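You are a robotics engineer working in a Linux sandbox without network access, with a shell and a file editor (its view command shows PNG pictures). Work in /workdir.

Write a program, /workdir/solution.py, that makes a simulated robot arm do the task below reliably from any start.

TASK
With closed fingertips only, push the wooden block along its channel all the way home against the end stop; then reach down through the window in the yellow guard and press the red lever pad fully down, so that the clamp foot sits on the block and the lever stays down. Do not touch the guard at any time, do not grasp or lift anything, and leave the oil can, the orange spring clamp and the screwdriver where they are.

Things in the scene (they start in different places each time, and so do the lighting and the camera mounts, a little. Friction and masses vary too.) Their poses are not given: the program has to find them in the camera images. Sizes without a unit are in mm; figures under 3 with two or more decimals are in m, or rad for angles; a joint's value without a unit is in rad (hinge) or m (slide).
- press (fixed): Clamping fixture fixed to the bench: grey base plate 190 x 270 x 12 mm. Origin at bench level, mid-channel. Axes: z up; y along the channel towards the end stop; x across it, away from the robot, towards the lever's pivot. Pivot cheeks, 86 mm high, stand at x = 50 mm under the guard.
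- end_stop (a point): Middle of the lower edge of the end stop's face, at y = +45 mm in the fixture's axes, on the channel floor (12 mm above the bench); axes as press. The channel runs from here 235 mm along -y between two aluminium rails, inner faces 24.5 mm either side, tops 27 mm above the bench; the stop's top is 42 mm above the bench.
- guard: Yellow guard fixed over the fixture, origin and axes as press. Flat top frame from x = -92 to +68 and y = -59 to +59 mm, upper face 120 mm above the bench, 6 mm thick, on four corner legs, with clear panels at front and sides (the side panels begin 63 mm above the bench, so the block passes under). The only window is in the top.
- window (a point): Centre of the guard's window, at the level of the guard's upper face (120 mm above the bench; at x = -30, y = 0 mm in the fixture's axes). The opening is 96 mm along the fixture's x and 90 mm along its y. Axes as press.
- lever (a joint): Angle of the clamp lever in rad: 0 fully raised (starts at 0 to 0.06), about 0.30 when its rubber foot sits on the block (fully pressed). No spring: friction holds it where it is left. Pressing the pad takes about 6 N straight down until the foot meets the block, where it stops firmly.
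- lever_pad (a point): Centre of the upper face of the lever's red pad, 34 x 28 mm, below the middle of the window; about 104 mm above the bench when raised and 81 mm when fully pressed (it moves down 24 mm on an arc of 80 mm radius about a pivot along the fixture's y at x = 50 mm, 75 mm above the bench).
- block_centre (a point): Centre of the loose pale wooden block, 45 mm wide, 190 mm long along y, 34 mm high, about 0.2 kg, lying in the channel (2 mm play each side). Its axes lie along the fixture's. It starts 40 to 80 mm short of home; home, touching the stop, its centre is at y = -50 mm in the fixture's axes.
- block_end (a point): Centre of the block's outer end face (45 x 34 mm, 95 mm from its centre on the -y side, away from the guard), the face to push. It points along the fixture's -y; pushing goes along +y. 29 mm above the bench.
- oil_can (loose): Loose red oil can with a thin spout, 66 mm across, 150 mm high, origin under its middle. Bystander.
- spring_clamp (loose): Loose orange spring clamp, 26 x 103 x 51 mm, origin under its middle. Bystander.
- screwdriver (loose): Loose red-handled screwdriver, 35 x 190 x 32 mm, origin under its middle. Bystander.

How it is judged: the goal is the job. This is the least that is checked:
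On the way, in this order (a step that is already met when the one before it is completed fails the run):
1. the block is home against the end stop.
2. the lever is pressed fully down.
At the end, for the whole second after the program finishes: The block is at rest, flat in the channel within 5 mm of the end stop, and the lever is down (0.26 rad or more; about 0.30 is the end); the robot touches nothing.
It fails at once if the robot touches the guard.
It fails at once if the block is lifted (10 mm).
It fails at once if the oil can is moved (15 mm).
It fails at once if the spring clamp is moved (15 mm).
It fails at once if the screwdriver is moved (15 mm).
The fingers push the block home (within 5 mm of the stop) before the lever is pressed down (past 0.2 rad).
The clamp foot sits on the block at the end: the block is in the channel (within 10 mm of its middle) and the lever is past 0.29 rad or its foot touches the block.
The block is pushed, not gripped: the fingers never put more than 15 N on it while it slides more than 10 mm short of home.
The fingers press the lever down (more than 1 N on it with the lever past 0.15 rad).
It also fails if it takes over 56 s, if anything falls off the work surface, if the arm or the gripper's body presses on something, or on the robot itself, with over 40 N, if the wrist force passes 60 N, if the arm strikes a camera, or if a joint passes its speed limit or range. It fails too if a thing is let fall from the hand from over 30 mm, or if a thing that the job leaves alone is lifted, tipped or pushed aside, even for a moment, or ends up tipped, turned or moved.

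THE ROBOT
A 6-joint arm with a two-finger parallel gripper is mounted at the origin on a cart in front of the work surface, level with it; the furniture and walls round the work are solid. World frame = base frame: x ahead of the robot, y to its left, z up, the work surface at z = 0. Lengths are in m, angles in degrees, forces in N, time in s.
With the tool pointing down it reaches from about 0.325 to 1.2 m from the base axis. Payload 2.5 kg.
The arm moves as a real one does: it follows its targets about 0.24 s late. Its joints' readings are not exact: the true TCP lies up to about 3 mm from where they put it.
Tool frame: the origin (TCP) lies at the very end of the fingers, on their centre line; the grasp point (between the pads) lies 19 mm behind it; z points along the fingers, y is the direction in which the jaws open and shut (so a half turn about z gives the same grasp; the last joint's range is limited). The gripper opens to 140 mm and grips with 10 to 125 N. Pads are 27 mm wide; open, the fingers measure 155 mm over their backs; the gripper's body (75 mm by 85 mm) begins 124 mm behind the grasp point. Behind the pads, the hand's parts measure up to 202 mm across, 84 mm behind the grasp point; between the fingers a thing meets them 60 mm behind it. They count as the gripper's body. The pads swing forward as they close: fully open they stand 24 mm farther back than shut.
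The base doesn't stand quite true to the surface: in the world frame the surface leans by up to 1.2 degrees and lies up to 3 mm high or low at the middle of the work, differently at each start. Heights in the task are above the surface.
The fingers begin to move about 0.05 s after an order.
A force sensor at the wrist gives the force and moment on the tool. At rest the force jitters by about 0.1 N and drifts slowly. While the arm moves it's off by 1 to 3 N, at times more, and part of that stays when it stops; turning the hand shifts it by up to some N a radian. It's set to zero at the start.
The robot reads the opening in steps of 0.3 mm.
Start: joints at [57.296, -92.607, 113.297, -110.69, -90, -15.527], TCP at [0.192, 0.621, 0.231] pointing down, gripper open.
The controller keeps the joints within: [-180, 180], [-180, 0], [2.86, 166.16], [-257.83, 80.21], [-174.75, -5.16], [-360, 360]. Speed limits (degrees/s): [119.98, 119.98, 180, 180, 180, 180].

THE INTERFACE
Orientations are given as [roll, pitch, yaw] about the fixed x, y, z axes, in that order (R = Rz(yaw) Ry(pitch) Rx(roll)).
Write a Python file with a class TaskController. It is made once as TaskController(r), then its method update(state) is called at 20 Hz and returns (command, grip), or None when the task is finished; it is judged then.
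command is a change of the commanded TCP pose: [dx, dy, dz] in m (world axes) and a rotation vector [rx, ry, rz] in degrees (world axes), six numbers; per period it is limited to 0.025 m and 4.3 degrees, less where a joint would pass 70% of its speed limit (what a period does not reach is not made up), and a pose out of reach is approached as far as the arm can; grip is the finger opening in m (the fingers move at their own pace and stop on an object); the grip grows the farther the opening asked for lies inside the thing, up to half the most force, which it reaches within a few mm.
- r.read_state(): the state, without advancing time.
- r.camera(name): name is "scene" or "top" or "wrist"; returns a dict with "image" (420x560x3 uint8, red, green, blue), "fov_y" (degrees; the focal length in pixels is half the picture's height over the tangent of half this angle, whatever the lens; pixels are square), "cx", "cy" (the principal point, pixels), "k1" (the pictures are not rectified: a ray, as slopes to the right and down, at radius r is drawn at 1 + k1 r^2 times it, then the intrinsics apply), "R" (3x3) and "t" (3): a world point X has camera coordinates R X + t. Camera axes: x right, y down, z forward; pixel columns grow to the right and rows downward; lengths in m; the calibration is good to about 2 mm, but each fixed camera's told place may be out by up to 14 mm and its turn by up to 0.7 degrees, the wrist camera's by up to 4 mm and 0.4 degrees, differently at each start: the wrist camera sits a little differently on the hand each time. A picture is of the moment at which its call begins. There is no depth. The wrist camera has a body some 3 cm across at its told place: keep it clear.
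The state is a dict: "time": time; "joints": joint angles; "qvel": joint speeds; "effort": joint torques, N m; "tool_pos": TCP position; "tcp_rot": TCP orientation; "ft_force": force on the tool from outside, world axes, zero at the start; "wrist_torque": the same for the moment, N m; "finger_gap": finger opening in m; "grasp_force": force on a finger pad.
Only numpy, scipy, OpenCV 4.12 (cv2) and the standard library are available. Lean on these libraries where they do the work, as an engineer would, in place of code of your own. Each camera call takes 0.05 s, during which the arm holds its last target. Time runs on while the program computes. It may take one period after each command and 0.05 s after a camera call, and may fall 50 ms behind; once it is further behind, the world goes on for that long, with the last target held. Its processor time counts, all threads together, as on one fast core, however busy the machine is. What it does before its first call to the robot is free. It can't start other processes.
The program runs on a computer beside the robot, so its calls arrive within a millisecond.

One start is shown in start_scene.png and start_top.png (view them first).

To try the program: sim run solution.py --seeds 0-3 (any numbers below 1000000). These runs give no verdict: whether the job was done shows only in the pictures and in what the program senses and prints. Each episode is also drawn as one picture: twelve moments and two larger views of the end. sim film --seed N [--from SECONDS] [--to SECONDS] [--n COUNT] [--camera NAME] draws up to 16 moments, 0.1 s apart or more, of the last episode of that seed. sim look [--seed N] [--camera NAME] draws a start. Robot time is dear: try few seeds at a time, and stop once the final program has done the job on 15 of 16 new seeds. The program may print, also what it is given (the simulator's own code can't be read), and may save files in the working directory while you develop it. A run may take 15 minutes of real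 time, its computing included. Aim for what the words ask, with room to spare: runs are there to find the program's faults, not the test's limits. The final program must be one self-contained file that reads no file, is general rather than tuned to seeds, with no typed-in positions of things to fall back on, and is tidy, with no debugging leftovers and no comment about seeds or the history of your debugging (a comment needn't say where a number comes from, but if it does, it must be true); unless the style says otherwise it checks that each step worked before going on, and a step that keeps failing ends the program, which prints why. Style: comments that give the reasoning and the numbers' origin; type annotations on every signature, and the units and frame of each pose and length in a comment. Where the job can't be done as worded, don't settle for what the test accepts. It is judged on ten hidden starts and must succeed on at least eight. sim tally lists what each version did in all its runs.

View /workdir/start_scene.png

View /workdir/start_top.png

```bash
cd /workdir; ls -la; sim --help; sim run --help; sim look --help; sim film --help; python3 -c "import cv2,scipy;print(cv2.__version__,scipy.__version__)"; nproc
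```

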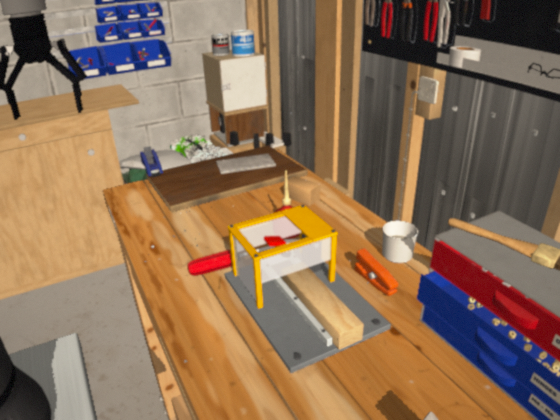

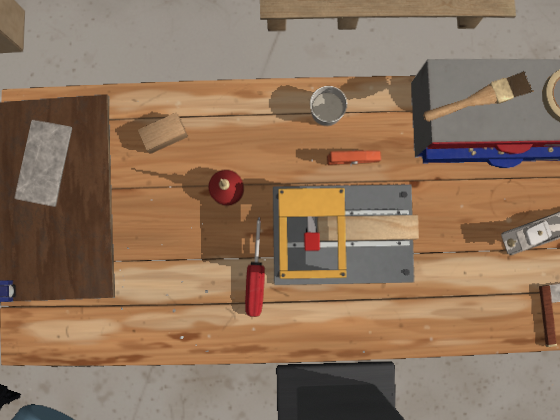

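```text
total 608
drwxr-xr-x  3 agent agent   4096 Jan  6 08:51 .
drwxr-xr-x 23 root  root    4096 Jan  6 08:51 ..
drwxr-xr-x  2 agent agent   4096 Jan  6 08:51 pics
-rw-r--r--  1 agent agent 352544 Jan  1  1970 start_scene.png
-rw-r--r--  1 agent agent 252920 Jan  1  1970 start_top.png
usage: sim [-h] {run,look,film,tally} ...

positional arguments:
  {run,look,film,tally}

options:
  -h, --help            show this help message and exit
usage: sim run [-h] [--seeds SEEDS] [--film] program

positional arguments:
  program

options:
  -h, --help     show this help message and exit
  --seeds SEEDS
  --film
usage: sim look [-h] [--seed SEED] [--camera CAMERA]

options:
  -h, --help       show this help message and exit
  --seed SEED
  --camera CAMERA
usage: sim film [-h] [--seed SEED] [--from START] [--to STOP] [--n N]
                [--camera CAMERA]

options:
  -h, --help       show this help message and exit
  --seed SEED
  --from START
  --to STOP
  --n N
  --camera CAMERA
4.12.0 1.16.1
4
```

```bash
cd /workdir; for s in 1 2 3 4 5 6 7 8; do sim look --seed $s --camera top; done; sim look --seed 1 --camera wrist; sim look --seed 1; ls pics; sim tally
```

```text
picture: /workdir/pics/look_1.png
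picture: /workdir/pics/look_2.png
picture: /workdir/pics/look_3.png
picture: /workdir/pics/look_4.png
picture: /workdir/pics/look_5.png
picture: /workdir/pics/look_6.png
picture: /workdir/pics/look_7.png
picture: /workdir/pics/look_8.png
picture: /workdir/pics/look_9.png
picture: /workdir/pics/look_10.png
look_1.png
look_10.png
look_2.png
look_3.png
look_4.png
look_5.png
look_6.png
look_7.png
look_8.png
look_9.png
no runs yet
```

```bash
cd /workdir; python3 -c "
import cv2,numpy as np
im=[cv2.imread(f'pics/look_{i}.png') for i in range(1,11)]
print([i.shape for i in im])
im=[cv2.resize(i,(560,420)) for i in im]+[np.zeros((420,560,3),np.uint8)]*2
cv2.imwrite('m.png',np.vstack([np.hstack(im[i:i+3]) for i in (0,3,6,9)]))"
```

View /workdir/m.png

```text
[(420, 560, 3), (420, 560, 3), (420, 560, 3), (420, 560, 3), (420, 560, 3), (420, 560, 3), (420, 560, 3), (420, 560, 3), (420, 560, 3), (420, 560, 3)]
```

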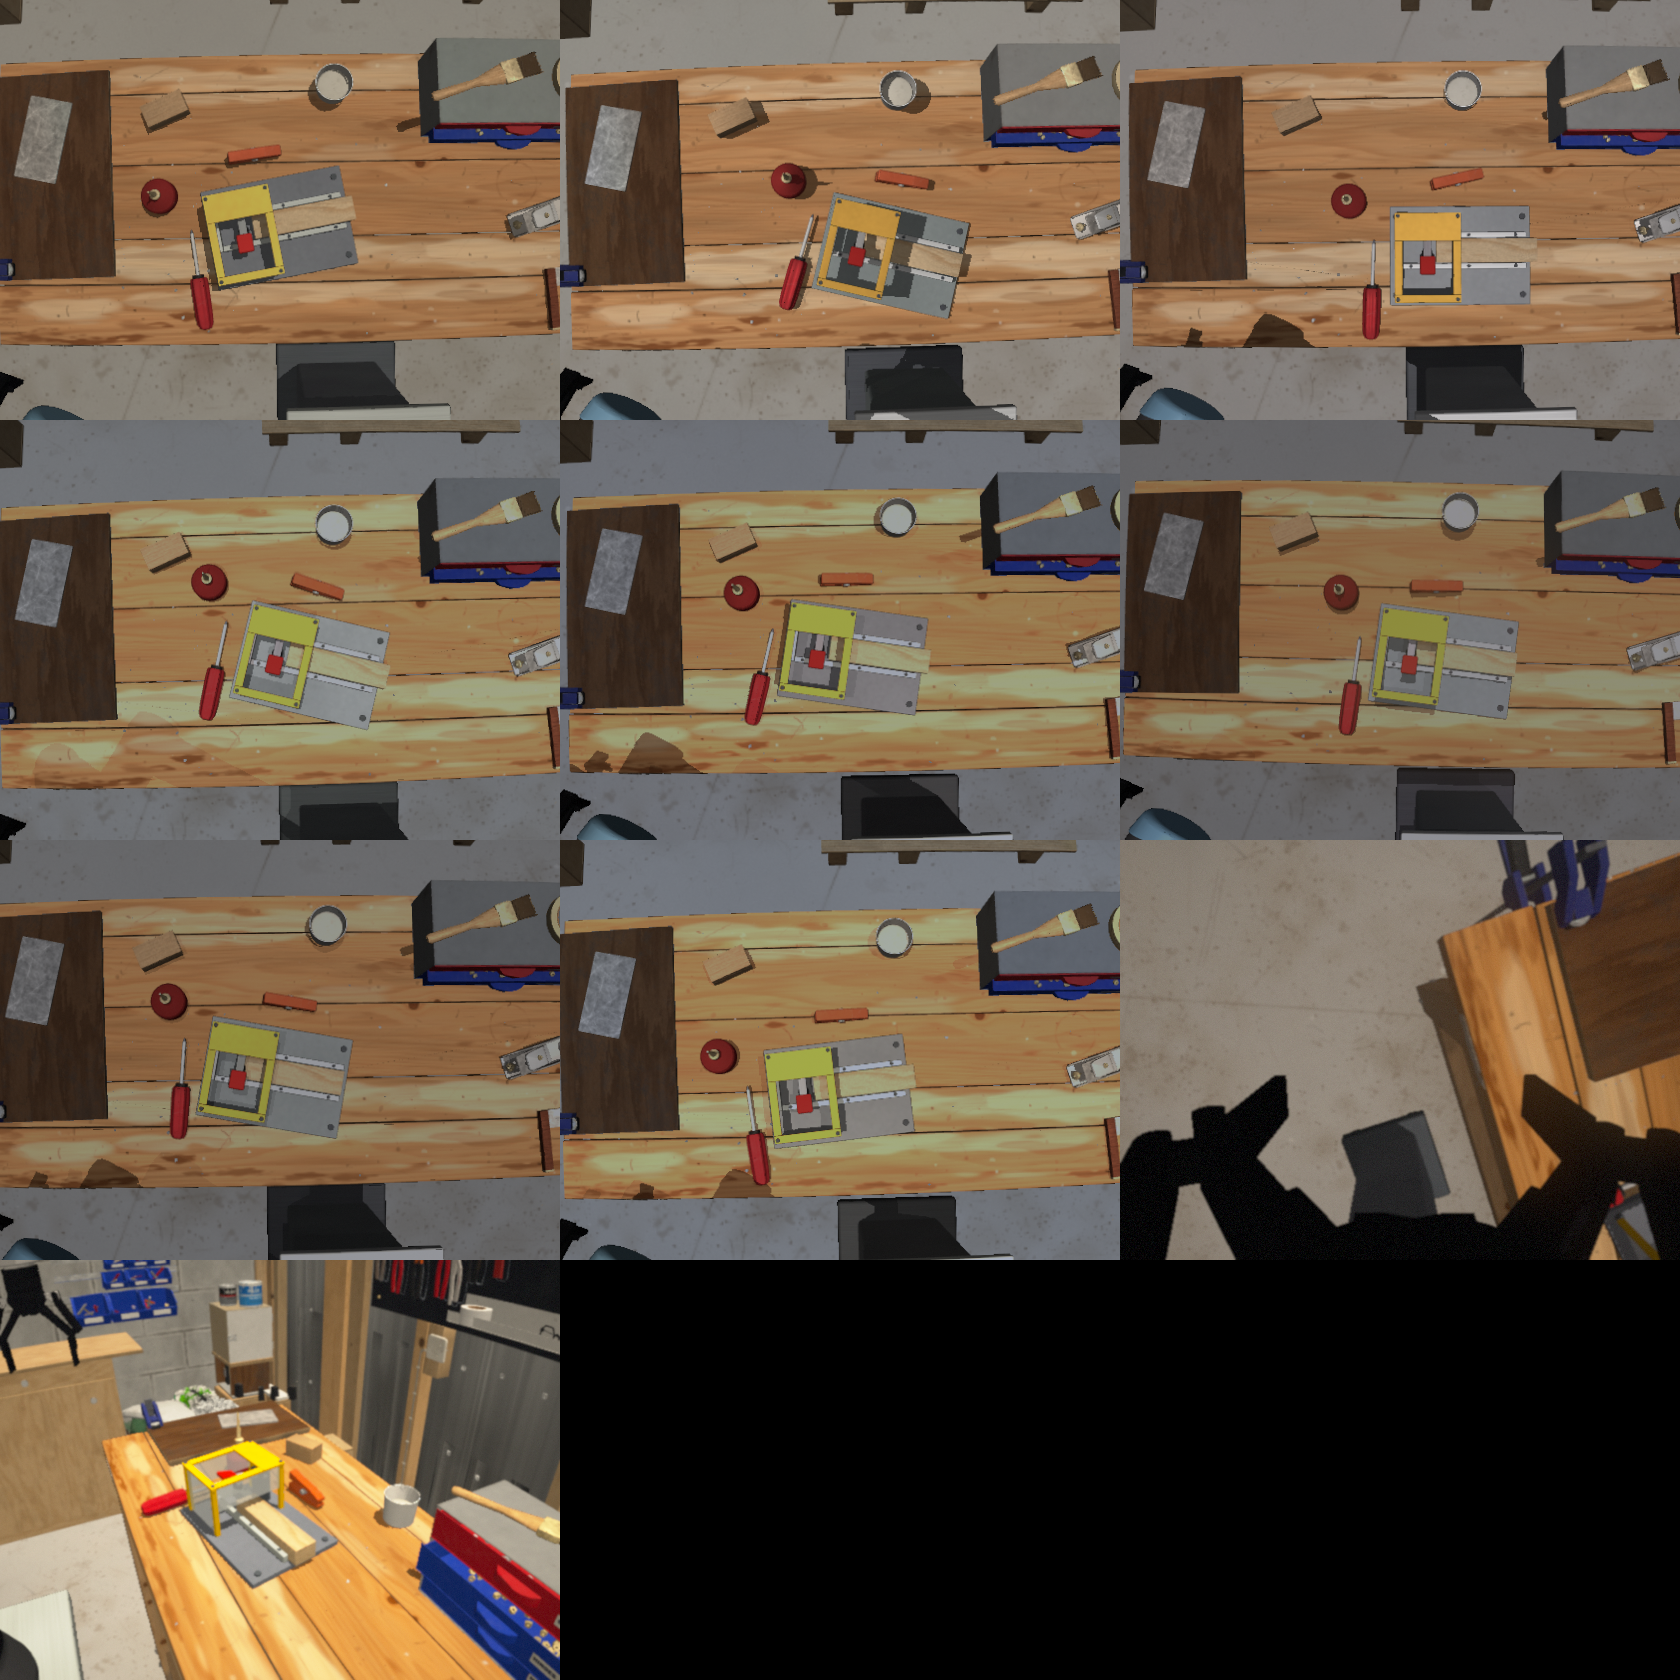

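```bash
cd /workdir; mkdir -p data; cat > probe.py <<'E'
import pickle, numpy as np
class TaskController:
    def __init__(s,r): s.r=r
    def update(s,st):
        np.set_printoptions(precision=4,suppress=True)
        print(st)
        d={n:s.r.camera(n) for n in ("top","scene","wrist")}
        for n,c in d.items():
            print(n,{k:v for k,v in c.items() if k!='image'}, -np.array(c['R']).T@np.array(c['t']))
        pickle.dump((st,d),open('data/probe.pkl','wb'))
        return None
E
sim run probe.py --seeds 1; ls data pics
```

```text
seed 1: ran (1.45 s)
  peaks (forces smoothed over 0.04 s; joint_speed as a share of its limit): {'wrist_N': 0.03, 'joint_speed': 0.0}
  printed:
    {'time': 0.0, 'joints': array([  57.2961,  -92.6062,  113.297 , -110.6911,  -89.9997,  -15.5261]), 'qvel': array([-0.0229, -0.0066,  0.0181, -0.041 ,  0.0916,  0.0731]), 'effort': array([ -0.8481, -39.1326, -44.832 ,  -4.336 ,  -0.0009,   0.038 ]), 'tool_pos': array([0.192 , 0.621 , 0.2312]), 'tcp_rot': array([-179.9998,   -0.0004,   72.8223]), 'ft_force': array([0., 0., 0.]), 'wrist_torque': array([0.0113, 0.0076, 0.0043]), 'grasp_force': 0.0, 'finger_gap': 0.140049}
    top {'fov_y': 31.820351388753366, 'cx': 282.2242427743274, 'cy': 205.921091553931, 'k1': -0.2041944067005398, 'R': array([[-0.019 , -0.9998,  0.0019],
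           [-0.9995,  0.0189, -0.0265],
           [ 0.0264, -0.0024, -0.9996]]), 't': array([0.1879, 0.5295, 1.3883])} [0.4962 0.1812 1.4014]
    scene {'fov_y': 50.61698981727709, 'cx': 285.1013459326338, 'cy': 216.0807212263584, 'k1': -0.11406355492556844, 'R': array([[ 0.8898, -0.456 , -0.0172],
           [-0.2496, -0.4549, -0.8549],
           [ 0.382 ,  0.765 , -0.5186]]), 't': array([-0.435 ,  0.303 ,  0.5457])} [ 0.2543 -0.478   0.5345]
    wrist {'fov_y': 62.063362396347706, 'cx': 277.9195568612144, 'cy': 209.44034073051802, 'k1': 0.0175587546444391, 'R': array([[ 0.9552, -0.2958,  0.0003],
           [-0.2895, -0.9347,  0.2061],
           [-0.0607, -0.197 , -0.9785]]), 't': array([0.0062, 0.6089, 0.5924])} [0.2063 0.6877 0.4541]
1 run
data:
probe.pkl

pics:
look_1.png
look_10.png
look_2.png
look_3.png
look_4.png
look_5.png
look_6.png
look_7.png
look_8.png
look_9.png
```

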